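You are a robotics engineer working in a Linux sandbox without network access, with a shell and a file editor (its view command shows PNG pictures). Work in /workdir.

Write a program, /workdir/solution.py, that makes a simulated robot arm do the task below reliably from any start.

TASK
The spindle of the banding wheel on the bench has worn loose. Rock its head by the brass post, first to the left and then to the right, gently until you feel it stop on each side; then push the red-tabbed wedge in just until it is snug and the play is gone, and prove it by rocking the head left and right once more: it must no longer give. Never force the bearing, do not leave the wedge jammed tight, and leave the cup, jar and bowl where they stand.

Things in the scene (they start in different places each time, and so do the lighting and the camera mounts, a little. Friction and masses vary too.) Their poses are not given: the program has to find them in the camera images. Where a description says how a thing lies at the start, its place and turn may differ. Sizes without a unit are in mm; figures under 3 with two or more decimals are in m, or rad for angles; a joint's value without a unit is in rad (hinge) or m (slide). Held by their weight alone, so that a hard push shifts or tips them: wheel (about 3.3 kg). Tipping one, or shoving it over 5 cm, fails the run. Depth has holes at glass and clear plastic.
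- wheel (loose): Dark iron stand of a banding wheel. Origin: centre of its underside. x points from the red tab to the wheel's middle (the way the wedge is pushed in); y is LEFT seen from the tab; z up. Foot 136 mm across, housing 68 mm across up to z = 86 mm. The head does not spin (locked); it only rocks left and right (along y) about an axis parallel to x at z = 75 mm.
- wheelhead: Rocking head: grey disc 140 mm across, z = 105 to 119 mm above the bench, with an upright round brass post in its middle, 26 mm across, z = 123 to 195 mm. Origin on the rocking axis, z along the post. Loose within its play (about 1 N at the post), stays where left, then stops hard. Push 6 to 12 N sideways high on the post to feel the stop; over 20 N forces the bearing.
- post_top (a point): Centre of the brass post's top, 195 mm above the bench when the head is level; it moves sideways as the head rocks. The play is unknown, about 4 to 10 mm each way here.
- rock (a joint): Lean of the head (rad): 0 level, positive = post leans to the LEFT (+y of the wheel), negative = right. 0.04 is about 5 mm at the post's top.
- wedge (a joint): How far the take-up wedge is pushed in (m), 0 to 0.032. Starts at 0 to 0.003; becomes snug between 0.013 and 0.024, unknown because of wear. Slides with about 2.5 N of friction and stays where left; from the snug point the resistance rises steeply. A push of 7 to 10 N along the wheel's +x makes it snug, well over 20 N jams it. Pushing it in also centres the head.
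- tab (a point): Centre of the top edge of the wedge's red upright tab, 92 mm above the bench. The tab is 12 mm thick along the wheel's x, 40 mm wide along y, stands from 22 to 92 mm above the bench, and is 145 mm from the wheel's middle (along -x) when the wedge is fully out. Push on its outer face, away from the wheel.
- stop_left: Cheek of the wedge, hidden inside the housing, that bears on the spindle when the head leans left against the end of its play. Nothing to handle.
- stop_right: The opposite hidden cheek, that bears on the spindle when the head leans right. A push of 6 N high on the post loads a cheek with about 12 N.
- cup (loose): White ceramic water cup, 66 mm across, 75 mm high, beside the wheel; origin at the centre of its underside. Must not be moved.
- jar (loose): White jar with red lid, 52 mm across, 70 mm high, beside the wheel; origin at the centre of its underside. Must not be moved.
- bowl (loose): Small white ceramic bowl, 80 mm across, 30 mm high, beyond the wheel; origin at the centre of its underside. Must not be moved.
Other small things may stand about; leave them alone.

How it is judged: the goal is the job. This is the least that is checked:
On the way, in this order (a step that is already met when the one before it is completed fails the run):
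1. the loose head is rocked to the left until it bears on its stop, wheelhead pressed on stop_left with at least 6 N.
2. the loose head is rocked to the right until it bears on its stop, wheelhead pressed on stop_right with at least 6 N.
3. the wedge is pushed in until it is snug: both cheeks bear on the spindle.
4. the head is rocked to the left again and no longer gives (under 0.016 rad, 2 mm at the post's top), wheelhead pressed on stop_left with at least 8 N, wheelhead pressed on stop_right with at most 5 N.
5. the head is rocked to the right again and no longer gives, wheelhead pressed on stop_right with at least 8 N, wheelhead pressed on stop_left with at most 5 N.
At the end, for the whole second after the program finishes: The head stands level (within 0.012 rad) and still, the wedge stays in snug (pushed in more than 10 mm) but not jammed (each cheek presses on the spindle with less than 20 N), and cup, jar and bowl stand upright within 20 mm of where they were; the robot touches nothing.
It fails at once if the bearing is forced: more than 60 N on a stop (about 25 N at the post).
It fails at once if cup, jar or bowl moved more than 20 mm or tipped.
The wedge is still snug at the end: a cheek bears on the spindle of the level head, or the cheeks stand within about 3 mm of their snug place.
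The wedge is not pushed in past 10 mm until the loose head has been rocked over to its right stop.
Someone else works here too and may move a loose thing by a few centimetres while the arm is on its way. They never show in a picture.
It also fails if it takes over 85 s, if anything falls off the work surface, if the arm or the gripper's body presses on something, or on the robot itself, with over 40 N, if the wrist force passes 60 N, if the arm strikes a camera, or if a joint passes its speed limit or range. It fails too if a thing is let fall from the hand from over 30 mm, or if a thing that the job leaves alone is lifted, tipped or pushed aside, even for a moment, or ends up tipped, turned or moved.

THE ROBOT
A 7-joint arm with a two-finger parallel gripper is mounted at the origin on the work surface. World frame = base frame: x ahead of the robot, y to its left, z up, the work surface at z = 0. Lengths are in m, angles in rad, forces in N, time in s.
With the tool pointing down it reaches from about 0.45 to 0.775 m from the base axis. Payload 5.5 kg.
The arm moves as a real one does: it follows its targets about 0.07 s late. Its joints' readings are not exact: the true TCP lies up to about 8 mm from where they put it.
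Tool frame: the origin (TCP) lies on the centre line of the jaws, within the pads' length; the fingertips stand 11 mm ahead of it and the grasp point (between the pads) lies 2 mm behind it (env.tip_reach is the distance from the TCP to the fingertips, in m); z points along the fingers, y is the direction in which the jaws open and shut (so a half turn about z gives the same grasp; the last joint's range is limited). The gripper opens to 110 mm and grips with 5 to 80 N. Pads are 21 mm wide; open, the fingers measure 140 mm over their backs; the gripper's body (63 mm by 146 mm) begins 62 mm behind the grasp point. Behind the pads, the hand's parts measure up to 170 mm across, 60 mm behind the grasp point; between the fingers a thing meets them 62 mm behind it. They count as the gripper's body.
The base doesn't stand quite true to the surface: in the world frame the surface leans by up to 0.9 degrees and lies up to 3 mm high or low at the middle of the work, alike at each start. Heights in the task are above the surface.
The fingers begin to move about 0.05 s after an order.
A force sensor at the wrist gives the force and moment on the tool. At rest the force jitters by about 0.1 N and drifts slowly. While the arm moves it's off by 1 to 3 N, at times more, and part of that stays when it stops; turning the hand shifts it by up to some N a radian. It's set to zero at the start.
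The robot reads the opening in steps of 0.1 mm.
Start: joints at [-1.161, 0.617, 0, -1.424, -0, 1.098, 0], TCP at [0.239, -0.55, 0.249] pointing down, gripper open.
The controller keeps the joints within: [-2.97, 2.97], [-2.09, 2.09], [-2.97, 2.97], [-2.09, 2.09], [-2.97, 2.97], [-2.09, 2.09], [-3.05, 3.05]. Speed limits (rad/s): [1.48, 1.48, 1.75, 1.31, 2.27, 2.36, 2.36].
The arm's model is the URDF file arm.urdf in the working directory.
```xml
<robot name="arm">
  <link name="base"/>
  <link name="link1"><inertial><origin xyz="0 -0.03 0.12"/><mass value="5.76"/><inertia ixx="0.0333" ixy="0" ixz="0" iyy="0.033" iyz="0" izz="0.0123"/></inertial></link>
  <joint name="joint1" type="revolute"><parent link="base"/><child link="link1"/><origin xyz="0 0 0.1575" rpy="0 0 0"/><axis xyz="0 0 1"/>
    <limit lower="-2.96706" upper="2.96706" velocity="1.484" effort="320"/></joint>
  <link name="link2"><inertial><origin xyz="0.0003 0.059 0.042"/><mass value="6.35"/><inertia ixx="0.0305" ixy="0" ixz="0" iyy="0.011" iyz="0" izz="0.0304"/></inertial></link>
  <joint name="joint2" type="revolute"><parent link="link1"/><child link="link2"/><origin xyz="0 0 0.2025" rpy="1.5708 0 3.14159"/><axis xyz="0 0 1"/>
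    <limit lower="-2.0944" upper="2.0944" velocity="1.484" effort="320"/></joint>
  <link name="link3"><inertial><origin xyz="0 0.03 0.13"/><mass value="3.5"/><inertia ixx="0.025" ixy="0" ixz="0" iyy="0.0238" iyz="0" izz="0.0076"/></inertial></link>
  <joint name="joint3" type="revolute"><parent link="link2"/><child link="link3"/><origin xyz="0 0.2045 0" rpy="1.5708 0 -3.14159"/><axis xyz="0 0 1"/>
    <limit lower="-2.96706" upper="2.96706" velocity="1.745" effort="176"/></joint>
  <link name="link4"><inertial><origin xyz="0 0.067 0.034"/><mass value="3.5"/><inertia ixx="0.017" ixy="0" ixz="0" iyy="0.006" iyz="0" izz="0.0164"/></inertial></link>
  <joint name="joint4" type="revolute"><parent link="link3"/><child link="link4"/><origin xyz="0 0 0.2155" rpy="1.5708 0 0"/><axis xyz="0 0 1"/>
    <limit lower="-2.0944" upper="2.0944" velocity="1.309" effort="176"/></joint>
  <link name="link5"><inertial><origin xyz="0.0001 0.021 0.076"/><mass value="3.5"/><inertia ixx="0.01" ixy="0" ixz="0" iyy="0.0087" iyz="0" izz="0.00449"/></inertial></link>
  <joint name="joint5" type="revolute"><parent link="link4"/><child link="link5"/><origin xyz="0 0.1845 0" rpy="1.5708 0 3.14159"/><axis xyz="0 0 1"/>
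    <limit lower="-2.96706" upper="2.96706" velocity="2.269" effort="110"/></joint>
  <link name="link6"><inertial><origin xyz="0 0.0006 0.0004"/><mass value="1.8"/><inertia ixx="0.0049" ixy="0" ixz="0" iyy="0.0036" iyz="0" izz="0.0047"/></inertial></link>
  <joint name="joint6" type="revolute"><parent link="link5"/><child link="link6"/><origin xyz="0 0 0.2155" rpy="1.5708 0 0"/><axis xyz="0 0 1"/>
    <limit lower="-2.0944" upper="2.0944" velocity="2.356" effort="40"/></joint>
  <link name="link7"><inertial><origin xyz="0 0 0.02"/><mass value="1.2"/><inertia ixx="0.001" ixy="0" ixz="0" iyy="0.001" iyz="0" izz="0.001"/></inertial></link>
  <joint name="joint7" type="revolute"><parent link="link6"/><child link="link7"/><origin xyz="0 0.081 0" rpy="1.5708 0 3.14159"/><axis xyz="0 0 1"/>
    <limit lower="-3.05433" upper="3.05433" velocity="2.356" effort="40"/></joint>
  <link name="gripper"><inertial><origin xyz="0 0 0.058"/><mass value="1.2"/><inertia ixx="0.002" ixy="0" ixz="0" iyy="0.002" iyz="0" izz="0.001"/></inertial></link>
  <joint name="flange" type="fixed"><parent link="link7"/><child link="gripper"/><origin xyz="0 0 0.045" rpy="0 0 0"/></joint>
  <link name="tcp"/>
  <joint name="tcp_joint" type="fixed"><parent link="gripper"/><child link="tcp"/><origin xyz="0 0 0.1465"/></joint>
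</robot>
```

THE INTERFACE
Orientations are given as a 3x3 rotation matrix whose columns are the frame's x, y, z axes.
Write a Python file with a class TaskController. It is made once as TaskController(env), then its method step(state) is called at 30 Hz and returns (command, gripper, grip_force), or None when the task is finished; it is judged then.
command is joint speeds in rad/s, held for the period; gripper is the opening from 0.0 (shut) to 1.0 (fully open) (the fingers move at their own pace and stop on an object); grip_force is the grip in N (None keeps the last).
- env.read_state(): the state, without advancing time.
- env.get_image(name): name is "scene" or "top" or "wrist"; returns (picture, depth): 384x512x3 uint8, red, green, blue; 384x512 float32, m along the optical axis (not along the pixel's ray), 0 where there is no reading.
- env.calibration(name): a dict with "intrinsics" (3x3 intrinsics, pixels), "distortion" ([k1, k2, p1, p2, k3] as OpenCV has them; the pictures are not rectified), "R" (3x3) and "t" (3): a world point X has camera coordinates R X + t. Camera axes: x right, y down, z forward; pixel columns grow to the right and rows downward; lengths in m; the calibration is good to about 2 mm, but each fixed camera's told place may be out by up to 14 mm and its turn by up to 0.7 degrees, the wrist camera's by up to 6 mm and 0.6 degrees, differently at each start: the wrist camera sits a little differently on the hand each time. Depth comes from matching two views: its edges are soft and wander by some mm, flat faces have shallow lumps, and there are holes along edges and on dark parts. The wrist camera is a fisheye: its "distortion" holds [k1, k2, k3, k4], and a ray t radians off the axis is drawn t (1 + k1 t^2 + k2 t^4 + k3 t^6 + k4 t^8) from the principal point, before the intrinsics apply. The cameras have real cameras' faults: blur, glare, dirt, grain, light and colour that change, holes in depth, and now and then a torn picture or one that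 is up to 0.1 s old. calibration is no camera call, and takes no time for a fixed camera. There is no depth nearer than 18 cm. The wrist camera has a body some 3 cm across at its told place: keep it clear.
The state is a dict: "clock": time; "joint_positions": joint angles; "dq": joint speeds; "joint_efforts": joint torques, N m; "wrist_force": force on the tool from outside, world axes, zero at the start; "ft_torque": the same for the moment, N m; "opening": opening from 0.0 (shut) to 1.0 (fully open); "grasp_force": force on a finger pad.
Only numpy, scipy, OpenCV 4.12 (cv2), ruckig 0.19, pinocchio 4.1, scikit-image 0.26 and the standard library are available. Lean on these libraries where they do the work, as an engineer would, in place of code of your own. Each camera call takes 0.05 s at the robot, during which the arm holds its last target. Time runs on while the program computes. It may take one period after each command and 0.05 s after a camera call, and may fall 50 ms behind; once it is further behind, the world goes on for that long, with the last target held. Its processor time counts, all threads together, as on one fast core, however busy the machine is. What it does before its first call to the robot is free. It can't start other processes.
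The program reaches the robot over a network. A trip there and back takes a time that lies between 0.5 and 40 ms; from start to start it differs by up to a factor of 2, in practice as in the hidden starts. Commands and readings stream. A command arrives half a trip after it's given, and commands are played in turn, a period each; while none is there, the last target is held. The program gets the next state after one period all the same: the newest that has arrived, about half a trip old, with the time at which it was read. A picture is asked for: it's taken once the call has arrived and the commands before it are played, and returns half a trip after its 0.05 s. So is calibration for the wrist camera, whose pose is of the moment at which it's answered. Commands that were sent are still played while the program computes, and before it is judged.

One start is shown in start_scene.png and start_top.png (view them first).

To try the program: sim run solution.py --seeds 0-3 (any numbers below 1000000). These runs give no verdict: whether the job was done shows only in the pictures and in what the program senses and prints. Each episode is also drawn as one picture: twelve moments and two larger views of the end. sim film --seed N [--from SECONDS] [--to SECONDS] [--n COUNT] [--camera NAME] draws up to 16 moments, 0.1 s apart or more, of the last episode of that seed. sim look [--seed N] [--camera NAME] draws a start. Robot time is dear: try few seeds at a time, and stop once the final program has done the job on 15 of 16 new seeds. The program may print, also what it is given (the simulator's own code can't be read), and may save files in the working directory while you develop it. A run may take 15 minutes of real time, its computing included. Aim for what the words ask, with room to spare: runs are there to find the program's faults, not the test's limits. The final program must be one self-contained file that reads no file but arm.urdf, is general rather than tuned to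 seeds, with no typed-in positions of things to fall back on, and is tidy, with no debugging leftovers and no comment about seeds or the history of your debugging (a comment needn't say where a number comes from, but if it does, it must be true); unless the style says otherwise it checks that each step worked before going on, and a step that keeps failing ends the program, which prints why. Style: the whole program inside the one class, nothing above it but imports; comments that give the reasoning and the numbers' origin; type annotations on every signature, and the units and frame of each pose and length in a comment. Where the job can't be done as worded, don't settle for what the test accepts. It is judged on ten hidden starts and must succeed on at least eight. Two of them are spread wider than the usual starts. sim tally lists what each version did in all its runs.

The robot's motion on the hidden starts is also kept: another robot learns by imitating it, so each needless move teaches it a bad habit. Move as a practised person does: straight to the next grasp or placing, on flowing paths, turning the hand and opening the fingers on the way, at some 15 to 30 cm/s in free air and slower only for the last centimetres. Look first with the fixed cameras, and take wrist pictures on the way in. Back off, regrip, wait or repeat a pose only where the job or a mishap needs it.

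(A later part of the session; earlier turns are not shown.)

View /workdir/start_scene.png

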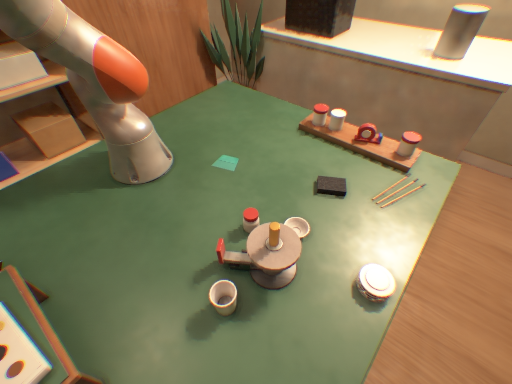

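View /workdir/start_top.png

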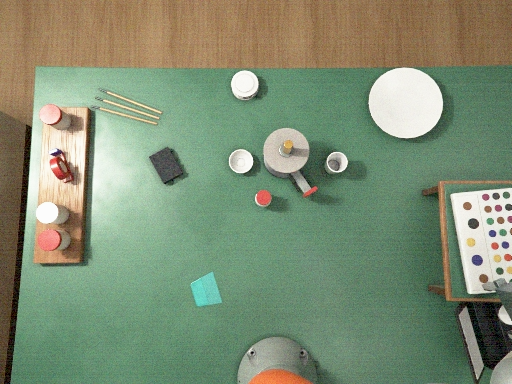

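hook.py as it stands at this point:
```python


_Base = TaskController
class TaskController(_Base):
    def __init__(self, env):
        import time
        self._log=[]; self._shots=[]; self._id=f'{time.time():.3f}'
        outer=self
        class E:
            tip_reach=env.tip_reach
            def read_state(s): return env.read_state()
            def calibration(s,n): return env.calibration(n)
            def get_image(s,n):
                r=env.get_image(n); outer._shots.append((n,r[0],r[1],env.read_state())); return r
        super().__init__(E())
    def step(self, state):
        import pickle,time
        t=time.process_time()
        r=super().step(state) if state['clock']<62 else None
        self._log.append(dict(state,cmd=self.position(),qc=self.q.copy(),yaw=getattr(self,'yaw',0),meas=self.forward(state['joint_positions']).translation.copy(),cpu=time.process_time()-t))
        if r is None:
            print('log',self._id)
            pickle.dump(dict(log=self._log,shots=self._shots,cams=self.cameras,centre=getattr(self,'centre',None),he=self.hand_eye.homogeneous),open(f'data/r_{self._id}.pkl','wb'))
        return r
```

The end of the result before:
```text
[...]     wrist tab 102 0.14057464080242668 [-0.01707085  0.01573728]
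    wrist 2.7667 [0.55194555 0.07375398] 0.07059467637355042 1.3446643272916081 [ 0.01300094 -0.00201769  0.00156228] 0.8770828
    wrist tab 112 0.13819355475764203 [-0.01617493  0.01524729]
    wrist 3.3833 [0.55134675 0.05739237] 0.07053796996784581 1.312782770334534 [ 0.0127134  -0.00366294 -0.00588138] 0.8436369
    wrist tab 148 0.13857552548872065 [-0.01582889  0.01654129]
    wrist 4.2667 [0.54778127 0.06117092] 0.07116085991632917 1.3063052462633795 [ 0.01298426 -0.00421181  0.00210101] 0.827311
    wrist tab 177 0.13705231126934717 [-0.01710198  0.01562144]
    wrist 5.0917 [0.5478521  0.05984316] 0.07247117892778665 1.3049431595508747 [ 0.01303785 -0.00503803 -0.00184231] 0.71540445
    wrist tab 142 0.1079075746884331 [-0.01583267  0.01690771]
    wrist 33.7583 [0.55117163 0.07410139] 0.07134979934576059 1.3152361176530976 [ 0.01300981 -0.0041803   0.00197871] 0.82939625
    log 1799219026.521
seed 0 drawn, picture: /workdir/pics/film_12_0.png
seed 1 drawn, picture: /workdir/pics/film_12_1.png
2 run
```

```bash
cd /workdir; sed -i "s/self._id=f'{time.time():.3f}'/self._id='%.4f_%s'%(env.calibration('top')['t'][0],__import__('os').urandom(2).hex())/" hook.py; ls data; cat > plot.py <<'E'
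import pickle,sys,cv2,numpy as np
def load(f):
    d=pickle.load(open(f,'rb'));L=d['log'];g=lambda k:np.array([l[k] for l in L])
    return d,g
def panel(t,series,title,W=1500,H=230):
    im=np.full((H,W,3),255,'u1');lo=min(np.min(s) for s in series);hi=max(np.max(s) for s in series)+1e-9
    X=lambda t_:50+(t_-t[0])/(t[-1]-t[0])*(W-60);Y=lambda v:H-15-(v-lo)/(hi-lo)*(H-30)
    st=10**np.floor(np.log10((hi-lo)/2));st*= 2 if (hi-lo)/st>10 else 1
    for v in np.arange(np.ceil(lo/st)*st,hi,st):
        cv2.line(im,(50,int(Y(v))),(W,int(Y(v))),(225,)*3);cv2.putText(im,'%.3g'%v,(2,int(Y(v))+4),0,.38,(0,0,0))
    for v in np.arange(np.ceil(t[0]),t[-1],1 if t[-1]-t[0]<40 else 2):
        cv2.line(im,(int(X(v)),0),(int(X(v)),H),(225,)*3);cv2.putText(im,'%d'%v,(int(X(v)),H-2),0,.38,(0,0,0))
    for s,c in zip(series,[(0,0,220),(0,150,0),(220,0,0),(0,0,0),(200,0,200)]):
        cv2.polylines(im,[np.c_[X(t),Y(s)].astype(np.int32)],False,c,1,cv2.LINE_AA)
    cv2.putText(im,title,(60,12),0,.45,(0,0,0));return im
if __name__=='__main__':
    d,g=load(sys.argv[1]);t=g('clock');k=np.ones(len(t),bool)
    if len(sys.argv)>2:k=(t>float(sys.argv[2]))&(t<float(sys.argv[3]))
    y=g('yaw')[-1];R=np.array([[np.cos(y),-np.sin(y),0],[np.sin(y),np.cos(y),0],[0,0,1]]);c=np.r_[d['centre'],0]
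    F=(g('wrist_force')@R)[k];M=(g('ft_torque')@R)[k];P=((g('meas')-c)@R*1e3)[k];C=((g('cmd')-c)@R*1e3)[k];t=t[k]
    v=np.linalg.norm(np.diff(P,axis=0),axis=1)/np.maximum(np.diff(t),1e-3)
    cv2.imwrite('p.png',np.vstack([panel(t,list(F.T)+[g('grasp_force')[k]],'F xyz, pad'),panel(t,list(M.T),'M'),panel(t,[np.clip(P[:,1],-40,40),np.clip(C[:,1],-40,40)],'y meas, cmd'),panel(t,[np.clip(P[:,0],-200,50),P[:,2]],'x z'),panel(t,[np.r_[0,v]],'speed'),panel(t,[g('opening')[k]*110],'open',H=120)]))
E
python plot.py data/r_*.pkl
```

View /workdir/p.png

View /workdir/pics/film_12_0.png

```text
p_1799218704.310.pkl
p_1799218704.368.pkl
p_1799218704.639.pkl
p_1799218704.794.pkl
p_1799218708.435.pkl
p_1799218709.016.pkl
p_1799218709.030.pkl
p_1799218709.102.pkl
r_1799219026.521.pkl
```

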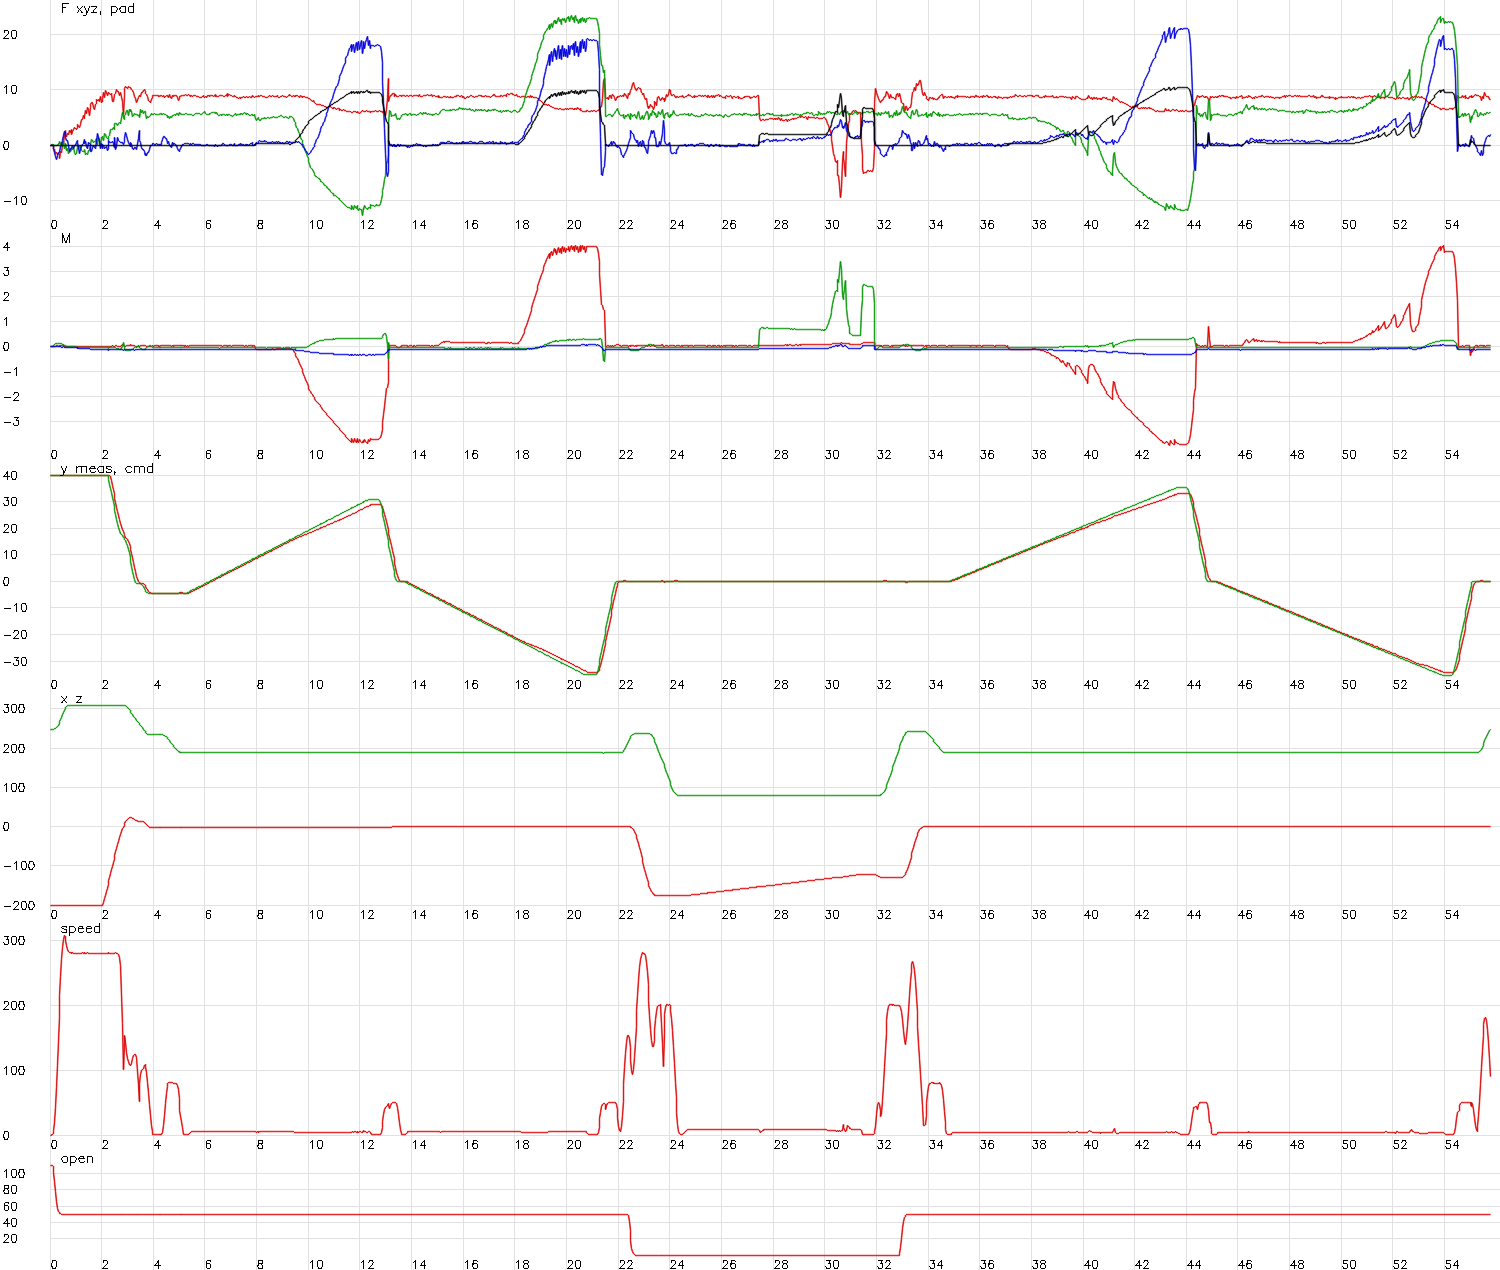

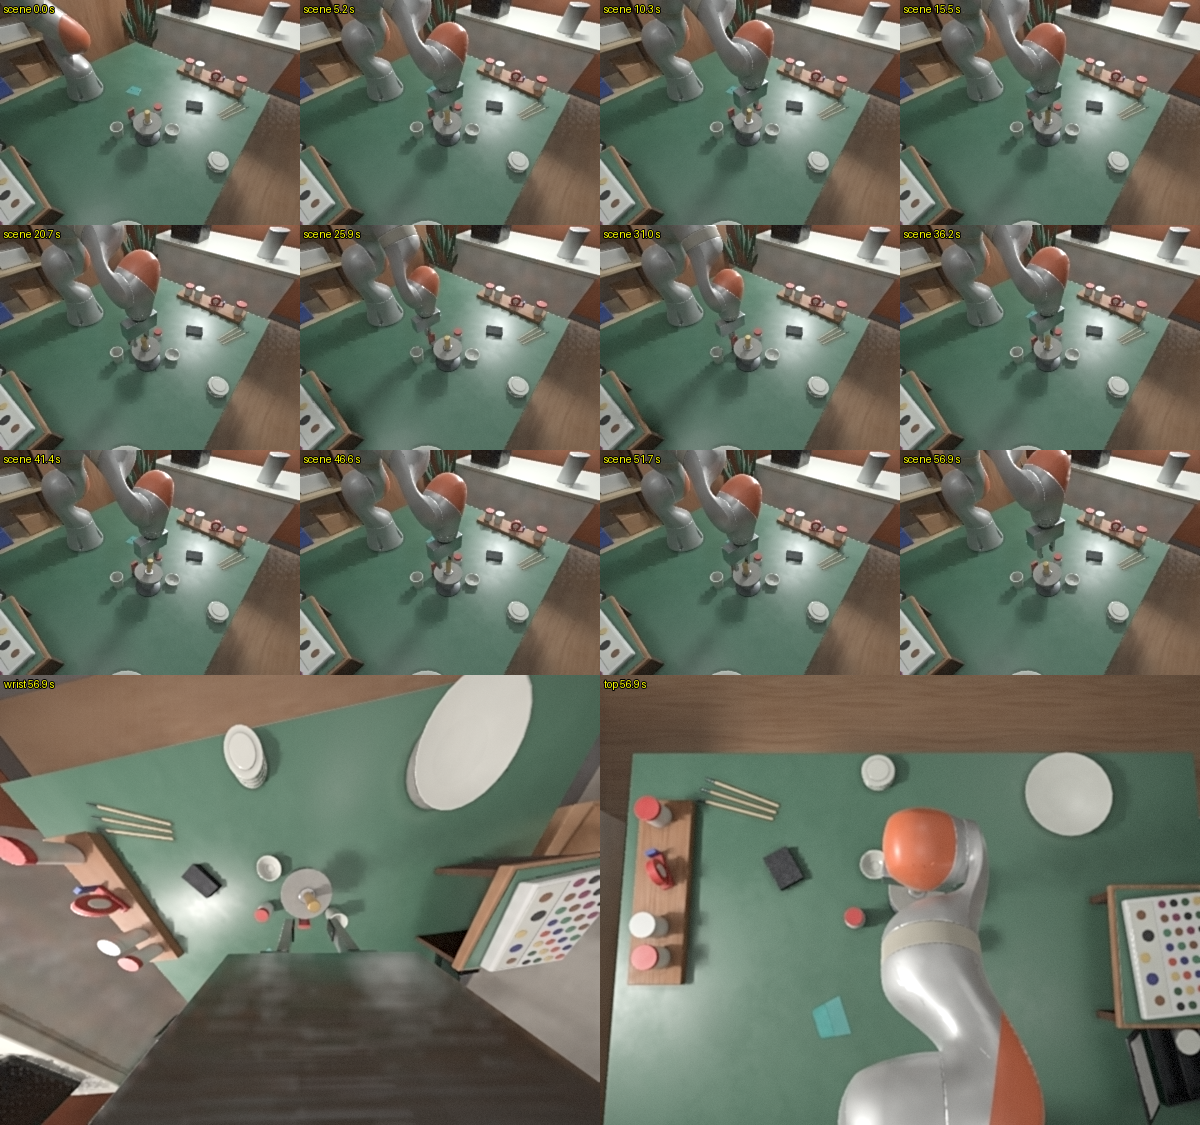

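```bash
cd /workdir; cat > a.py <<'E'
from plot import *
np.set_printoptions(precision=2,suppress=True,linewidth=200)
d,g=load(sys.argv[1]);t=g('clock');y=g('yaw')[-1];R=np.array([[np.cos(y),-np.sin(y),0],[np.sin(y),np.cos(y),0],[0,0,1]]);c=np.r_[d['centre'],0]
F=g('wrist_force')@R;M=g('ft_torque')@R;P=(g('meas')-c)@R*1e3;C=(g('cmd')-c)@R*1e3;G=g('grasp_force');O=g('opening')
for s in sys.argv[2:]:
    a,b,n=map(float,s.split(','))
    for i in np.flatnonzero((t>a)&(t<b))[::int(n)]:print('%.3f'%t[i],'C',C[i],'P',P[i],'F',F[i],'M',M[i],'pad %.2f o %.1f'%(G[i],O[i]*110))
    print()
print('cpu',np.sort(g('cpu'))[-8:]*1e3,np.median(g('cpu'))*1e3)
E
python a.py data/r_*.pkl 7.6,10.4,3 17.8,19.2,2 27,27.6,2 29.6,32,1 2.4,3.6,1
python - <<'E'
import pickle,glob,cv2,numpy as np
d=pickle.load(open(glob.glob('data/r_*')[0],'rb'))
S=[s for s in d['shots'] if s[0]=='wrist']
o=[]
for s in S:
    h=cv2.applyColorMap(np.clip((s[2]-.15)/.35*255,0,255).astype('u1'),cv2.COLORMAP_TURBO);h[s[2]==0]=0
    o.append(np.vstack([s[1][90:290,170:340,::-1],h[90:290,170:340]]))
cv2.imwrite('w.png',cv2.resize(np.hstack(o),None,fx=1.8,fy=1.8,interpolation=cv2.INTER_CUBIC))
E
```

View /workdir/w.png

```text
7.625 C [ -2.72   7.26 188.04] P [ -2.71   6.78 188.05] F [ 8.88  5.65 -0.08] M [ 0.02 -0.06 -0.13] pad 0.00 o 50.0
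7.725 C [ -2.72   7.76 188.04] P [ -2.72   7.28 188.04] F [8.82 5.33 0.12] M [ 0.03 -0.05 -0.13] pad 0.00 o 50.0
7.825 C [ -2.72   8.26 188.04] P [ -2.71   7.79 188.04] F [9.01 5.57 0.47] M [ 0.02 -0.05 -0.13] pad 0.00 o 50.0
7.925 C [ -2.72   8.76 188.04] P [ -2.72   8.28 188.04] F [8.6  5.51 0.19] M [ 0.02 -0.06 -0.13] pad 0.00 o 50.0
8.025 C [ -2.72   9.26 188.04] P [ -2.71   8.74 188.06] F [8.86 4.81 0.38] M [-0.11 -0.05 -0.13] pad 0.32 o 50.0
8.125 C [ -2.72   9.76 188.04] P [ -2.71   9.22 188.07] F [8.78 4.54 0.83] M [-0.13 -0.04 -0.14] pad 0.34 o 50.0
8.225 C [ -2.72  10.26 188.04] P [ -2.71   9.72 188.08] F [8.85 4.87 0.71] M [-0.13 -0.05 -0.13] pad 0.33 o 50.0
8.325 C [ -2.72  10.76 188.04] P [ -2.7   10.21 188.08] F [8.84 4.9  0.68] M [-0.12 -0.06 -0.13] pad 0.32 o 50.0
8.425 C [ -2.72  11.26 188.04] P [ -2.7   10.72 188.08] F [8.7  4.97 0.56] M [-0.12 -0.06 -0.14] pad 0.31 o 50.0
8.525 C [ -2.72  11.76 188.04] P [ -2.71  11.22 188.08] F [8.85 5.07 0.56] M [-0.11 -0.06 -0.14] pad 0.31 o 50.0
8.625 C [ -2.72  12.26 188.04] P [ -2.71  11.72 188.08] F [8.91 4.97 0.71] M [-0.1  -0.06 -0.14] pad 0.30 o 50.0
8.725 C [ -2.72  12.76 188.04] P [ -2.71  12.22 188.07] F [8.85 5.02 0.45] M [-0.1  -0.06 -0.14] pad 0.29 o 50.0
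8.825 C [ -2.72  13.26 188.04] P [ -2.71  12.72 188.07] F [8.72 5.07 0.59] M [-0.1  -0.06 -0.14] pad 0.28 o 50.0
8.925 C [ -2.72  13.76 188.04] P [ -2.7   13.23 188.08] F [8.8  5.33 0.56] M [-0.1  -0.05 -0.14] pad 0.28 o 50.0
9.025 C [ -2.72  14.26 188.04] P [ -2.7   13.73 188.07] F [8.72 5.04 0.32] M [-0.1  -0.06 -0.14] pad 0.27 o 50.0
9.125 C [ -2.72  14.76 188.04] P [ -2.71  14.23 188.07] F [8.75 5.2  0.58] M [-0.09 -0.06 -0.13] pad 0.26 o 50.0
9.225 C [ -2.72  15.26 188.04] P [ -2.7   14.73 188.07] F [8.91 4.83 0.59] M [-0.08 -0.06 -0.13] pad 0.25 o 50.0
9.325 C [ -2.72  15.76 188.04] P [ -2.7   15.24 188.07] F [8.98 5.26 0.57] M [-0.08 -0.07 -0.13] pad 0.24 o 50.0
9.425 C [ -2.72  16.26 188.04] P [ -2.71  15.71 188.08] F [8.91 4.81 0.53] M [-0.18 -0.06 -0.14] pad 0.47 o 50.0
9.525 C [ -2.72  16.76 188.04] P [ -2.7   16.15 188.1 ] F [8.77 3.79 0.57] M [-0.36 -0.06 -0.15] pad 0.92 o 50.0
9.625 C [ -2.72  17.26 188.04] P [ -2.7   16.56 188.12] F [8.77 2.54 0.68] M [-0.57 -0.06 -0.16] pad 1.48 o 50.0
9.725 C [ -2.72  17.76 188.04] P [ -2.7   16.97 188.15] F [8.81 1.09 0.18] M [-0.83 -0.04 -0.17] pad 2.12 o 50.0
9.825 C [ -2.72  18.26 188.04] P [ -2.7   17.36 188.17] F [ 8.79 -0.08 -0.33] M [-1.13 -0.04 -0.18] pad 2.83 o 50.0
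9.925 C [ -2.72  18.76 188.04] P [ -2.7   17.76 188.18] F [ 8.69 -1.43 -1.11] M [-1.41 -0.03 -0.2 ] pad 3.56 o 50.0
10.025 C [ -2.72  19.26 188.04] P [ -2.71  18.15 188.21] F [ 8.42 -2.97 -1.56] M [-1.68  0.01 -0.22] pad 4.22 o 50.0
10.125 C [ -2.72  19.76 188.04] P [ -2.73  18.56 188.23] F [ 8.13 -4.09 -0.86] M [-1.88  0.09 -0.23] pad 4.73 o 50.0
10.225 C [ -2.72  20.26 188.04] P [ -2.75  18.97 188.27] F [ 7.73 -4.98 -0.22] M [-2.04  0.13 -0.24] pad 5.12 o 50.2
10.325 C [ -2.72  20.76 188.04] P [ -2.75  19.39 188.32] F [ 7.42 -5.59  1.03] M [-2.2   0.19 -0.26] pad 5.47 o 50.2

17.825 C [  0.   -20.69 188.04] P [  0.01 -20.19 188.05] F [9.25 6.18 0.45] M [ 0.15 -0.07 -0.13] pad 0.27 o 50.0
17.892 C [  0.   -21.02 188.04] P [  0.01 -20.52 188.04] F [9.26 6.08 0.66] M [ 0.14 -0.07 -0.13] pad 0.26 o 50.0
17.958 C [  0.   -21.36 188.04] P [  0.01 -20.85 188.04] F [9.12 6.22 0.27] M [ 0.13 -0.07 -0.13] pad 0.25 o 50.0
18.025 C [  0.   -21.69 188.04] P [  0.01 -21.19 188.04] F [9.06 6.21 0.44] M [ 0.13 -0.07 -0.14] pad 0.25 o 50.0
18.092 C [  0.   -22.02 188.04] P [  0.01 -21.53 188.04] F [8.84 5.97 0.48] M [ 0.13 -0.08 -0.13] pad 0.24 o 50.0
18.158 C [  0.   -22.36 188.04] P [  0.01 -21.86 188.04] F [8.76 6.09 0.63] M [ 0.14 -0.06 -0.13] pad 0.28 o 50.0
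18.225 C [  0.   -22.69 188.04] P [  0.01 -22.17 188.04] F [8.65 6.62 1.1 ] M [ 0.24 -0.07 -0.13] pad 0.52 o 50.0
18.292 C [  0.   -23.02 188.04] P [  0.01 -22.47 188.04] F [8.79 7.07 1.32] M [ 0.38 -0.08 -0.12] pad 0.85 o 50.0
18.358 C [  0.   -23.36 188.04] P [  0.03 -22.76 188.04] F [8.83 8.01 2.04] M [ 0.56 -0.09 -0.12] pad 1.27 o 50.0
18.425 C [  0.   -23.69 188.04] P [  0.03 -23.04 188.04] F [8.83 9.03 2.65] M [ 0.75 -0.1  -0.11] pad 1.73 o 50.0
18.492 C [  0.   -24.02 188.04] P [  0.03 -23.31 188.03] F [ 8.84 10.12  3.3 ] M [ 0.96 -0.1  -0.1 ] pad 2.24 o 50.0
18.558 C [  0.   -24.36 188.04] P [  0.04 -23.57 188.03] F [ 8.63 11.03  3.72] M [ 1.18 -0.11 -0.1 ] pad 2.78 o 50.0
18.625 C [  0.   -24.69 188.04] P [  0.04 -23.83 188.03] F [ 8.67 12.02  4.37] M [ 1.42 -0.11 -0.08] pad 3.35 o 50.0
18.692 C [  0.   -25.02 188.04] P [  0.05 -24.09 188.02] F [ 8.77 12.88  5.3 ] M [ 1.67 -0.1  -0.08] pad 3.93 o 50.0
18.758 C [  0.   -25.36 188.04] P [  0.05 -24.35 188.02] F [ 8.6  14.05  6.  ] M [ 1.92 -0.1  -0.07] pad 4.54 o 50.0
18.825 C [  0.   -25.69 188.04] P [  0.05 -24.6  188.01] F [ 8.64 15.16  6.84] M [ 2.16 -0.09 -0.05] pad 5.14 o 50.0
18.892 C [  0.   -26.02 188.04] P [  0.05 -24.86 188.01] F [ 8.37 16.44  7.84] M [ 2.41 -0.07 -0.05] pad 5.74 o 50.2
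18.958 C [  0.   -26.36 188.04] P [  0.05 -25.13 188.01] F [ 8.13 17.22  8.7 ] M [ 2.65 -0.03 -0.03] pad 6.31 o 50.2
19.025 C [  0.   -26.69 188.04] P [  0.04 -25.4  188.02] F [ 7.9  18.46 10.07] M [ 2.87 -0.   -0.02] pad 6.85 o 50.2
19.092 C [  0.   -27.02 188.04] P [  0.04 -25.68 188.03] F [ 7.61 19.17 11.16] M [ 3.09  0.03 -0.01] pad 7.34 o 50.2
19.158 C [  0.   -27.36 188.04] P [  0.03 -25.97 188.05] F [ 7.35 20.16 12.59] M [3.28 0.07 0.  ] pad 7.81 o 50.2

27.008 C [-156.25    0.     80.04] P [-157.02   -0.     80.04] F [ 8.83  5.58 -0.03] M [ 0.01 -0.05 -0.13] pad 0.00 o 0.5
27.075 C [-155.72    0.     80.04] P [-156.48    0.     80.03] F [8.88 5.48 0.1 ] M [ 0.02 -0.04 -0.12] pad 0.00 o 0.5
27.142 C [-155.19    0.     80.04] P [-155.94   -0.     80.04] F [ 8.54  5.41 -0.03] M [ 0.02 -0.05 -0.13] pad 0.00 o 0.5
27.208 C [-154.65    0.     80.04] P [-155.41   -0.     80.04] F [ 8.55  5.35 -0.11] M [ 0.02 -0.06 -0.12] pad 0.00 o 0.5
27.275 C [-154.12    0.     80.04] P [-154.88   -0.     80.04] F [ 8.84  5.33 -0.17] M [ 0.02 -0.05 -0.13] pad 0.00 o 0.5
27.342 C [-153.59    0.     80.04] P [-154.35   -0.     80.04] F [ 8.77  5.4  -0.05] M [ 0.02 -0.04 -0.13] pad 0.00 o 0.5
27.408 C [-153.05    0.     80.04] P [-153.81    0.     80.04] F [ 8.93  5.64 -0.  ] M [ 0.03 -0.06 -0.13] pad 0.00 o 0.5
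27.475 C [-152.52    0.     80.04] P [-153.31   -0.     80.04] F [5.05 5.62 0.62] M [ 0.02  0.64 -0.08] pad 1.83 o 0.5
27.542 C [-151.99    0.     80.04] P [-152.98    0.     80.04] F [4.53 5.4  0.68] M [ 0.03  0.75 -0.08] pad 2.07 o 0.5

29.608 C [-135.45    0.     80.04] P [-136.47    0.     80.05] F [4.98 5.44 1.45] M [ 0.07  0.67 -0.08] pad 1.91 o 0.5
29.642 C [-135.19    0.     80.04] P [-136.2     0.     80.05] F [4.92 5.54 1.3 ] M [ 0.07  0.68 -0.08] pad 1.91 o 0.5
29.675 C [-134.92    0.     80.04] P [-135.94   -0.     80.05] F [5.03 5.5  1.33] M [ 0.07  0.67 -0.08] pad 1.91 o 0.5
29.708 C [-134.65    0.     80.04] P [-135.67    0.     80.05] F [4.94 5.44 1.53] M [ 0.07  0.67 -0.07] pad 1.91 o 0.5
29.742 C [-134.39    0.     80.04] P [-135.4    -0.01   80.06] F [4.84 5.82 1.38] M [ 0.07  0.67 -0.07] pad 1.90 o 0.5
29.775 C [-134.12    0.     80.04] P [-135.13   -0.     80.06] F [4.82 6.13 1.28] M [ 0.08  0.66 -0.08] pad 1.90 o 0.5
29.808 C [-133.85    0.     80.04] P [-134.86    0.01   80.05] F [4.81 5.89 1.22] M [ 0.08  0.67 -0.08] pad 1.90 o 0.5
29.842 C [-133.59    0.     80.04] P [-134.6     0.     80.06] F [4.79 5.62 1.4 ] M [ 0.07  0.66 -0.08] pad 1.90 o 0.5
29.875 C [-133.32    0.     80.04] P [-134.33   -0.     80.05] F [4.91 5.75 1.3 ] M [ 0.08  0.66 -0.08] pad 1.89 o 0.5
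29.908 C [-133.05    0.     80.04] P [-134.06    0.     80.05] F [4.83 5.57 1.23] M [ 0.08  0.66 -0.07] pad 1.89 o 0.5
29.942 C [-132.79    0.     80.04] P [-133.79   -0.     80.06] F [5.04 5.74 1.39] M [ 0.08  0.66 -0.08] pad 1.89 o 0.5
29.975 C [-132.52    0.     80.04] P [-133.53    0.     80.05] F [5.07 5.82 1.37] M [ 0.08  0.66 -0.08] pad 1.89 o 0.5
30.008 C [-132.25    0.     80.04] P [-133.26    0.     80.05] F [5.1  5.62 1.59] M [ 0.08  0.66 -0.08] pad 1.88 o 0.5
30.042 C [-131.99    0.     80.04] P [-133.      0.     80.06] F [4.92 5.69 1.61] M [ 0.08  0.66 -0.08] pad 1.89 o 0.5
30.075 C [-131.72    0.     80.04] P [-132.74   -0.     80.05] F [4.56 5.7  1.78] M [ 0.08  0.72 -0.08] pad 2.04 o 0.5
30.108 C [-131.45    0.     80.04] P [-132.48   -0.     80.06] F [4.01 6.02 1.88] M [ 0.08  0.82 -0.07] pad 2.30 o 0.5
30.142 C [-131.19    0.     80.04] P [-132.24    0.     80.05] F [3.58 5.94 1.79] M [ 0.08  0.92 -0.07] pad 2.57 o 0.5
30.175 C [-130.92    0.     80.04] P [-132.01    0.     80.06] F [3.02 6.02 1.99] M [ 0.09  1.07 -0.05] pad 2.98 o 0.5
30.208 C [-130.65    0.     80.04] P [-131.79    0.     80.06] F [2.51 5.88 1.81] M [ 0.1   1.18 -0.05] pad 3.29 o 0.5
30.242 C [-130.39    0.     80.04] P [-131.57   -0.     80.06] F [1.74 5.87 2.18] M [ 0.09  1.34 -0.04] pad 3.73 o 0.5
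30.275 C [-130.12    0.     80.04] P [-131.35   -0.     80.06] F [1.07 5.75 2.18] M [ 0.09  1.43 -0.04] pad 3.95 o 0.5
30.308 C [-129.85    0.     80.04] P [-131.13    0.     80.06] F [-0.13  6.    2.62] M [ 0.1   1.66 -0.01] pad 4.63 o 0.5
30.342 C [-129.59    0.     80.04] P [-130.92    0.     80.06] F [-1.5   5.97  2.77] M [ 0.11  1.87 -0.01] pad 5.08 o 0.5
30.375 C [-129.32    0.     80.04] P [-130.71    0.     80.06] F [-2.04  5.77  3.16] M [0.11 2.03 0.01] pad 5.54 o 0.5
30.408 C [-129.05    0.     80.04] P [-130.5     0.01   80.06] F [-2.89  5.76  3.25] M [0.11 2.22 0.02] pad 6.07 o 0.5
30.442 C [-128.79    0.     80.04] P [-130.32    0.01   80.06] F [-3.08  5.58  3.26] M [0.12 2.24 0.03] pad 6.11 o 0.5
30.475 C [-128.52    0.     80.04] P [-130.08    0.01   80.06] F [-2.64  5.62  3.29] M [0.12 2.19 0.01] pad 6.00 o 0.5
30.508 C [-128.25    0.     80.04] P [-129.85    0.01   80.06] F [-5.34  5.67  3.62] M [0.11 2.67 0.04] pad 7.30 o 0.5
30.542 C [-127.99    0.     80.04] P [-129.69    0.01   80.06] F [-5.37  5.72  3.44] M [0.13 2.55 0.03] pad 6.81 o 0.5
30.575 C [-127.72    0.     80.04] P [-129.46    0.01   80.07] F [-7.13  5.62  3.93] M [0.13 2.99 0.06] pad 8.13 o 0.5
30.608 C [-127.45    0.     80.04] P [-129.28    0.01   80.06] F [-9.3   5.89  4.65] M [0.13 3.4  0.08] pad 9.25 o 0.5
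30.642 C [-127.19    0.     80.04] P [-129.07    0.     80.07] F [-7.65  6.14  4.35] M [0.15 3.09 0.07] pad 8.45 o 0.5
30.675 C [-126.92    0.     80.04] P [-128.81    0.01   80.06] F [-3.11  5.86  3.2 ] M [0.13 2.07 0.  ] pad 5.49 o 0.5
30.708 C [-126.65    0.     80.04] P [-128.3     0.     80.06] F [-1.09  6.32  3.33] M [0.14 1.86 0.  ] pad 5.20 o 0.5
30.742 C [-126.39    0.     80.04] P [-127.92    0.     80.06] F [-2.13  6.07  3.13] M [0.12 2.05 0.  ] pad 5.65 o 0.5
30.775 C [-126.12    0.     80.04] P [-127.64    0.     80.07] F [-3.55  6.25  3.44] M [0.12 2.3  0.02] pad 6.29 o 0.5
30.808 C [-125.85    0.     80.04] P [-127.44    0.01   80.06] F [-5.6   5.9   4.09] M [0.12 2.62 0.04] pad 7.16 o 0.5
30.842 C [-125.59    0.     80.04] P [-127.19    0.     80.06] F [0.36 5.84 2.75] M [ 0.12  1.52 -0.02] pad 4.20 o 0.5
30.875 C [-125.32    0.     80.04] P [-126.73    0.     80.06] F [2.39 6.03 2.37] M [ 0.11  1.18 -0.04] pad 3.35 o 0.5
30.908 C [-125.05    0.     80.04] P [-126.3     0.     80.06] F [4.01 5.61 1.98] M [ 0.1   0.87 -0.06] pad 2.54 o 0.5
30.942 C [-124.79    0.     80.04] P [-125.93   -0.     80.06] F [4.55 5.65 1.52] M [ 0.1   0.75 -0.07] pad 2.19 o 0.5
30.975 C [-124.52    0.     80.04] P [-125.59   -0.     80.06] F [5.65 5.5  1.56] M [ 0.09  0.52 -0.08] pad 1.53 o 0.5
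31.008 C [-124.25    0.     80.04] P [-125.26   -0.01   80.06] F [5.56 5.66 1.4 ] M [ 0.09  0.53 -0.08] pad 1.56 o 0.5
31.042 C [-123.99    0.     80.04] P [-124.96   -0.01   80.06] F [5.77 5.81 1.43] M [ 0.08  0.48 -0.09] pad 1.41 o 0.5
31.075 C [-123.72    0.     80.04] P [-124.67   -0.01   80.06] F [6.09 5.58 1.34] M [ 0.08  0.45 -0.09] pad 1.35 o 0.5
31.108 C [-123.45    0.     80.04] P [-124.4    -0.01   80.06] F [6.21 5.71 1.3 ] M [ 0.08  0.44 -0.09] pad 1.32 o 0.5
31.142 C [-123.19    0.     80.04] P [-124.12   -0.     80.06] F [6.04 5.9  1.39] M [ 0.08  0.45 -0.1 ] pad 1.31 o 0.5
31.175 C [-122.92    0.     80.04] P [-123.85   -0.01   80.06] F [6.19 5.86 1.57] M [ 0.08  0.43 -0.09] pad 1.31 o 0.5
31.208 C [-122.65    0.     80.04] P [-123.58   -0.01   80.06] F [6.31 5.89 1.46] M [ 0.08  0.43 -0.09] pad 1.31 o 0.5
31.242 C [-122.39    0.     80.04] P [-123.32   -0.     80.06] F [6.04 5.87 1.66] M [ 0.09  0.44 -0.09] pad 1.31 o 0.5
31.275 C [-122.12    0.     80.04] P [-123.05   -0.     80.06] F [5.84 5.6  1.83] M [ 0.08  0.44 -0.09] pad 1.31 o 0.5
31.308 C [-121.85    0.     80.04] P [-122.78   -0.     80.06] F [5.94 5.79 1.48] M [ 0.09  0.44 -0.1 ] pad 1.31 o 0.5
31.342 C [-121.59    0.     80.04] P [-122.52   -0.     80.06] F [5.85 5.92 1.58] M [ 0.09  0.44 -0.1 ] pad 1.31 o 0.5
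31.375 C [-121.32    0.     80.04] P [-122.25   -0.01   80.06] F [5.95 5.74 1.79] M [ 0.08  0.44 -0.09] pad 1.31 o 0.5
31.408 C [-121.09    0.     80.04] P [-122.02   -0.     80.06] F [0.58 5.72 3.25] M [ 0.11  1.45 -0.03] pad 4.03 o 0.5
31.442 C [-121.03    0.     80.04] P [-121.97   -0.     80.07] F [-1.75  5.79  3.7 ] M [0.11 1.87 0.  ] pad 5.12 o 0.5
31.475 C [-121.03    0.     80.04] P [-121.92    0.     80.07] F [-4.13  5.84  4.26] M [0.13 2.34 0.03] pad 6.41 o 0.5
31.508 C [-121.03    0.     80.04] P [-121.91   -0.     80.07] F [-5.    5.99  4.47] M [0.14 2.48 0.04] pad 6.79 o 0.5
31.542 C [-121.03    0.     80.04] P [-121.91    0.     80.07] F [-4.88  5.9   4.39] M [0.15 2.46 0.04] pad 6.74 o 0.5
31.575 C [-121.03    0.     80.04] P [-121.91    0.     80.07] F [-4.87  5.98  4.18] M [0.15 2.44 0.03] pad 6.66 o 0.5
31.608 C [-121.03    0.     80.04] P [-121.92    0.     80.07] F [-4.83  6.03  4.37] M [0.16 2.42 0.03] pad 6.63 o 0.5
31.642 C [-121.03    0.     80.04] P [-121.92    0.     80.07] F [-4.6   6.03  4.27] M [0.16 2.41 0.03] pad 6.60 o 0.5
31.675 C [-121.03    0.     80.04] P [-121.91    0.     80.07] F [-4.6   6.03  4.27] M [0.15 2.41 0.04] pad 6.59 o 0.5
31.708 C [-121.03    0.     80.04] P [-121.92    0.     80.07] F [-4.58  5.99  4.2 ] M [0.15 2.4  0.03] pad 6.58 o 0.5
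31.742 C [-121.03    0.     80.04] P [-121.92    0.     80.07] F [-4.72  5.98  4.33] M [0.16 2.4  0.02] pad 6.58 o 0.5
31.775 C [-121.03    0.     80.04] P [-121.92    0.     80.07] F [-4.58  5.99  4.28] M [0.15 2.41 0.03] pad 6.58 o 0.5
31.808 C [-121.07    0.     80.04] P [-121.92    0.01   80.07] F [-4.62  6.02  4.21] M [0.15 2.4  0.03] pad 6.58 o 0.5
31.842 C [-121.34    0.     80.04] P [-121.92   -0.     80.07] F [-4.64  6.05  4.35] M [0.15 2.4  0.03] pad 6.56 o 0.5
31.875 C [-122.07    0.     80.04] P [-121.97   -0.     80.07] F [-3.91  6.11  4.16] M [0.15 2.29 0.02] pad 6.26 o 0.5
31.908 C [-123.35    0.     80.04] P [-122.06   -0.02   80.07] F [-0.6   5.81  3.25] M [ 0.1   1.71 -0.01] pad 4.77 o 0.5
31.942 C [-125.     -0.     80.04] P [-122.23   -0.05   80.08] F [7.51 5.57 0.98] M [ 0.02  0.23 -0.11] pad 0.84 o 0.5
31.975 C [-126.78    0.     80.04] P [-122.69   -0.03   80.06] F [10.26  5.65  0.04] M [ 0.01 -0.14 -0.13] pad 0.00 o 0.5

2.417 C [-75.35  31.61 310.  ] P [-101.53   36.18  310.03] F [7.89 2.8  0.78] M [ 0.02 -0.06 -0.14] pad 0.00 o 50.0
2.450 C [-66.17  29.97 310.  ] P [-92.34  34.54 310.03] F [7.9  3.17 0.26] M [ 0.01 -0.06 -0.14] pad 0.00 o 50.0
2.483 C [-56.98  28.33 310.  ] P [-83.15  32.89 310.03] F [ 9.21  2.86 -0.39] M [ 0.01 -0.06 -0.13] pad 0.00 o 50.0
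2.517 C [-47.79  26.68 310.  ] P [-73.97  31.25 310.03] F [9.25 3.92 1.44] M [ 0.02 -0.06 -0.14] pad 0.00 o 50.0
2.550 C [-38.61  25.04 310.  ] P [-64.77  29.6  310.04] F [ 9.38  4.01 -0.69] M [ 0.02 -0.06 -0.14] pad 0.00 o 50.0
2.583 C [-29.52  23.42 310.  ] P [-55.59  27.96 310.04] F [10.01  3.87 -0.16] M [ 0.02 -0.06 -0.13] pad 0.00 o 50.0
2.617 C [-20.76  21.85 310.  ] P [-46.4   26.32 310.03] F [9.63 3.52 1.47] M [ 0.02 -0.06 -0.13] pad 0.00 o 50.0
2.650 C [-12.58  20.39 310.  ] P [-37.27  24.69 310.03] F [9.77 3.99 0.82] M [ 0.02 -0.09 -0.13] pad 0.00 o 50.0
2.683 C [ -5.19  19.06 310.  ] P [-28.3   23.1  310.03] F [8.99 4.2  0.79] M [ 0.01 -0.11 -0.13] pad 0.00 o 50.0
2.717 C [  1.34  17.93 309.96] P [-19.7   21.58 310.03] F [9.46 3.93 0.52] M [-0.01 -0.14 -0.13] pad 0.00 o 50.0
2.800 C [  6.98  17.15 309.65] P [ -5.59  19.34 309.97] F [7.83 5.96 0.47] M [ 0.08  0.   -0.14] pad 0.00 o 50.0
2.833 C [ 11.72  16.69 308.83] P [ -2.31  18.65 309.85] F [5.52 5.03 0.25] M [ 0.03  0.16 -0.15] pad 0.00 o 50.0
2.867 C [ 15.62  16.34 307.24] P [  2.37  17.8  309.76] F [8.9 4.7 0.7] M [-0.01 -0.02 -0.13] pad 0.00 o 50.0
2.900 C [ 18.75  15.9  304.85] P [  7.42  17.1  309.33] F [10.22  5.33  1.3 ] M [-0.01 -0.13 -0.14] pad 0.00 o 50.0
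2.933 C [ 21.12  15.26 301.89] P [ 12.05  16.56 308.34] F [10.51  5.6   2.39] M [ 0.01 -0.17 -0.12] pad 0.00 o 50.0
2.967 C [ 22.74  14.42 298.63] P [ 15.92  16.15 306.63] F [10.51  6.19  1.72] M [ 0.03 -0.17 -0.12] pad 0.00 o 50.0
3.000 C [ 23.61  13.37 295.3 ] P [ 18.98  15.65 304.23] F [10.19  6.33  1.05] M [ 0.05 -0.17 -0.12] pad 0.00 o 50.0
3.033 C [ 23.73  12.13 291.96] P [ 21.27  15.   301.33] F [10.56  5.45  0.46] M [ 0.05 -0.17 -0.12] pad 0.00 o 50.0
3.067 C [ 23.11  10.68 288.63] P [ 22.78  14.16 298.13] F [10.37  6.43  0.17] M [ 0.06 -0.16 -0.13] pad 0.00 o 50.0
3.100 C [ 21.88   9.06 285.3 ] P [ 23.53  13.12 294.82] F [10.39  6.09 -0.13] M [ 0.06 -0.16 -0.13] pad 0.00 o 50.0
3.133 C [ 20.26   7.34 281.96] P [ 23.49  11.84 291.47] F [10.39  6.51  0.57] M [ 0.05 -0.16 -0.13] pad 0.00 o 50.0
3.167 C [ 18.46   5.57 278.63] P [ 22.85  10.4  288.12] F [10.11  6.09  0.17] M [ 0.04 -0.14 -0.13] pad 0.00 o 50.0
3.200 C [ 16.69   3.81 275.3 ] P [ 21.63   8.79 284.78] F [ 9.89  5.14 -0.52] M [ 0.04 -0.11 -0.12] pad 0.00 o 50.0
3.233 C [ 15.17   2.12 271.96] P [ 20.05   7.08 281.44] F [ 9.49  5.4  -0.77] M [ 0.03 -0.09 -0.13] pad 0.00 o 50.0
3.267 C [ 14.07   0.68 268.63] P [ 18.3    5.32 278.11] F [ 8.84  5.73 -0.31] M [ 0.02 -0.04 -0.14] pad 0.00 o 50.0
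3.300 C [ 13.5   -0.27 265.3 ] P [ 16.6    3.58 274.78] F [ 8.36  5.61 -0.32] M [ 0.   -0.01 -0.13] pad 0.00 o 50.0
3.333 C [ 13.27  -0.65 261.96] P [ 15.16   1.97 271.45] F [ 7.75  5.58 -0.65] M [-0.02  0.   -0.13] pad 0.00 o 50.0
3.417 C [ 13.22  -0.69 258.63] P [ 13.4   -0.03 265.52] F [8.61 5.42 1.2 ] M [ 0.03 -0.02 -0.13] pad 0.00 o 50.0
3.450 C [ 13.19  -0.66 255.3 ] P [ 13.33  -0.43 263.83] F [8.92 5.5  2.7 ] M [-0.   -0.05 -0.12] pad 0.00 o 50.0
3.483 C [ 12.98  -0.67 251.96] P [ 13.26  -0.67 261.21] F [8.96 5.06 0.8 ] M [-0.   -0.05 -0.13] pad 0.00 o 50.0
3.517 C [ 12.38  -0.79 248.63] P [ 13.2   -0.74 258.1 ] F [8.78 6.46 0.53] M [ 0.02 -0.07 -0.13] pad 0.00 o 50.0
3.550 C [ 11.18  -1.07 245.3 ] P [ 13.1   -0.73 254.81] F [ 9.61  5.95 -0.3 ] M [ 0.03 -0.09 -0.13] pad 0.00 o 50.0
3.583 C [  9.38  -1.51 242.05] P [ 12.77  -0.77 251.47] F [ 9.58  6.21 -0.72] M [ 0.04 -0.12 -0.13] pad 0.00 o 50.0

cpu [ 1.16  8.57 14.07 14.42 14.72 15.26 26.6  42.83] 0.0
```

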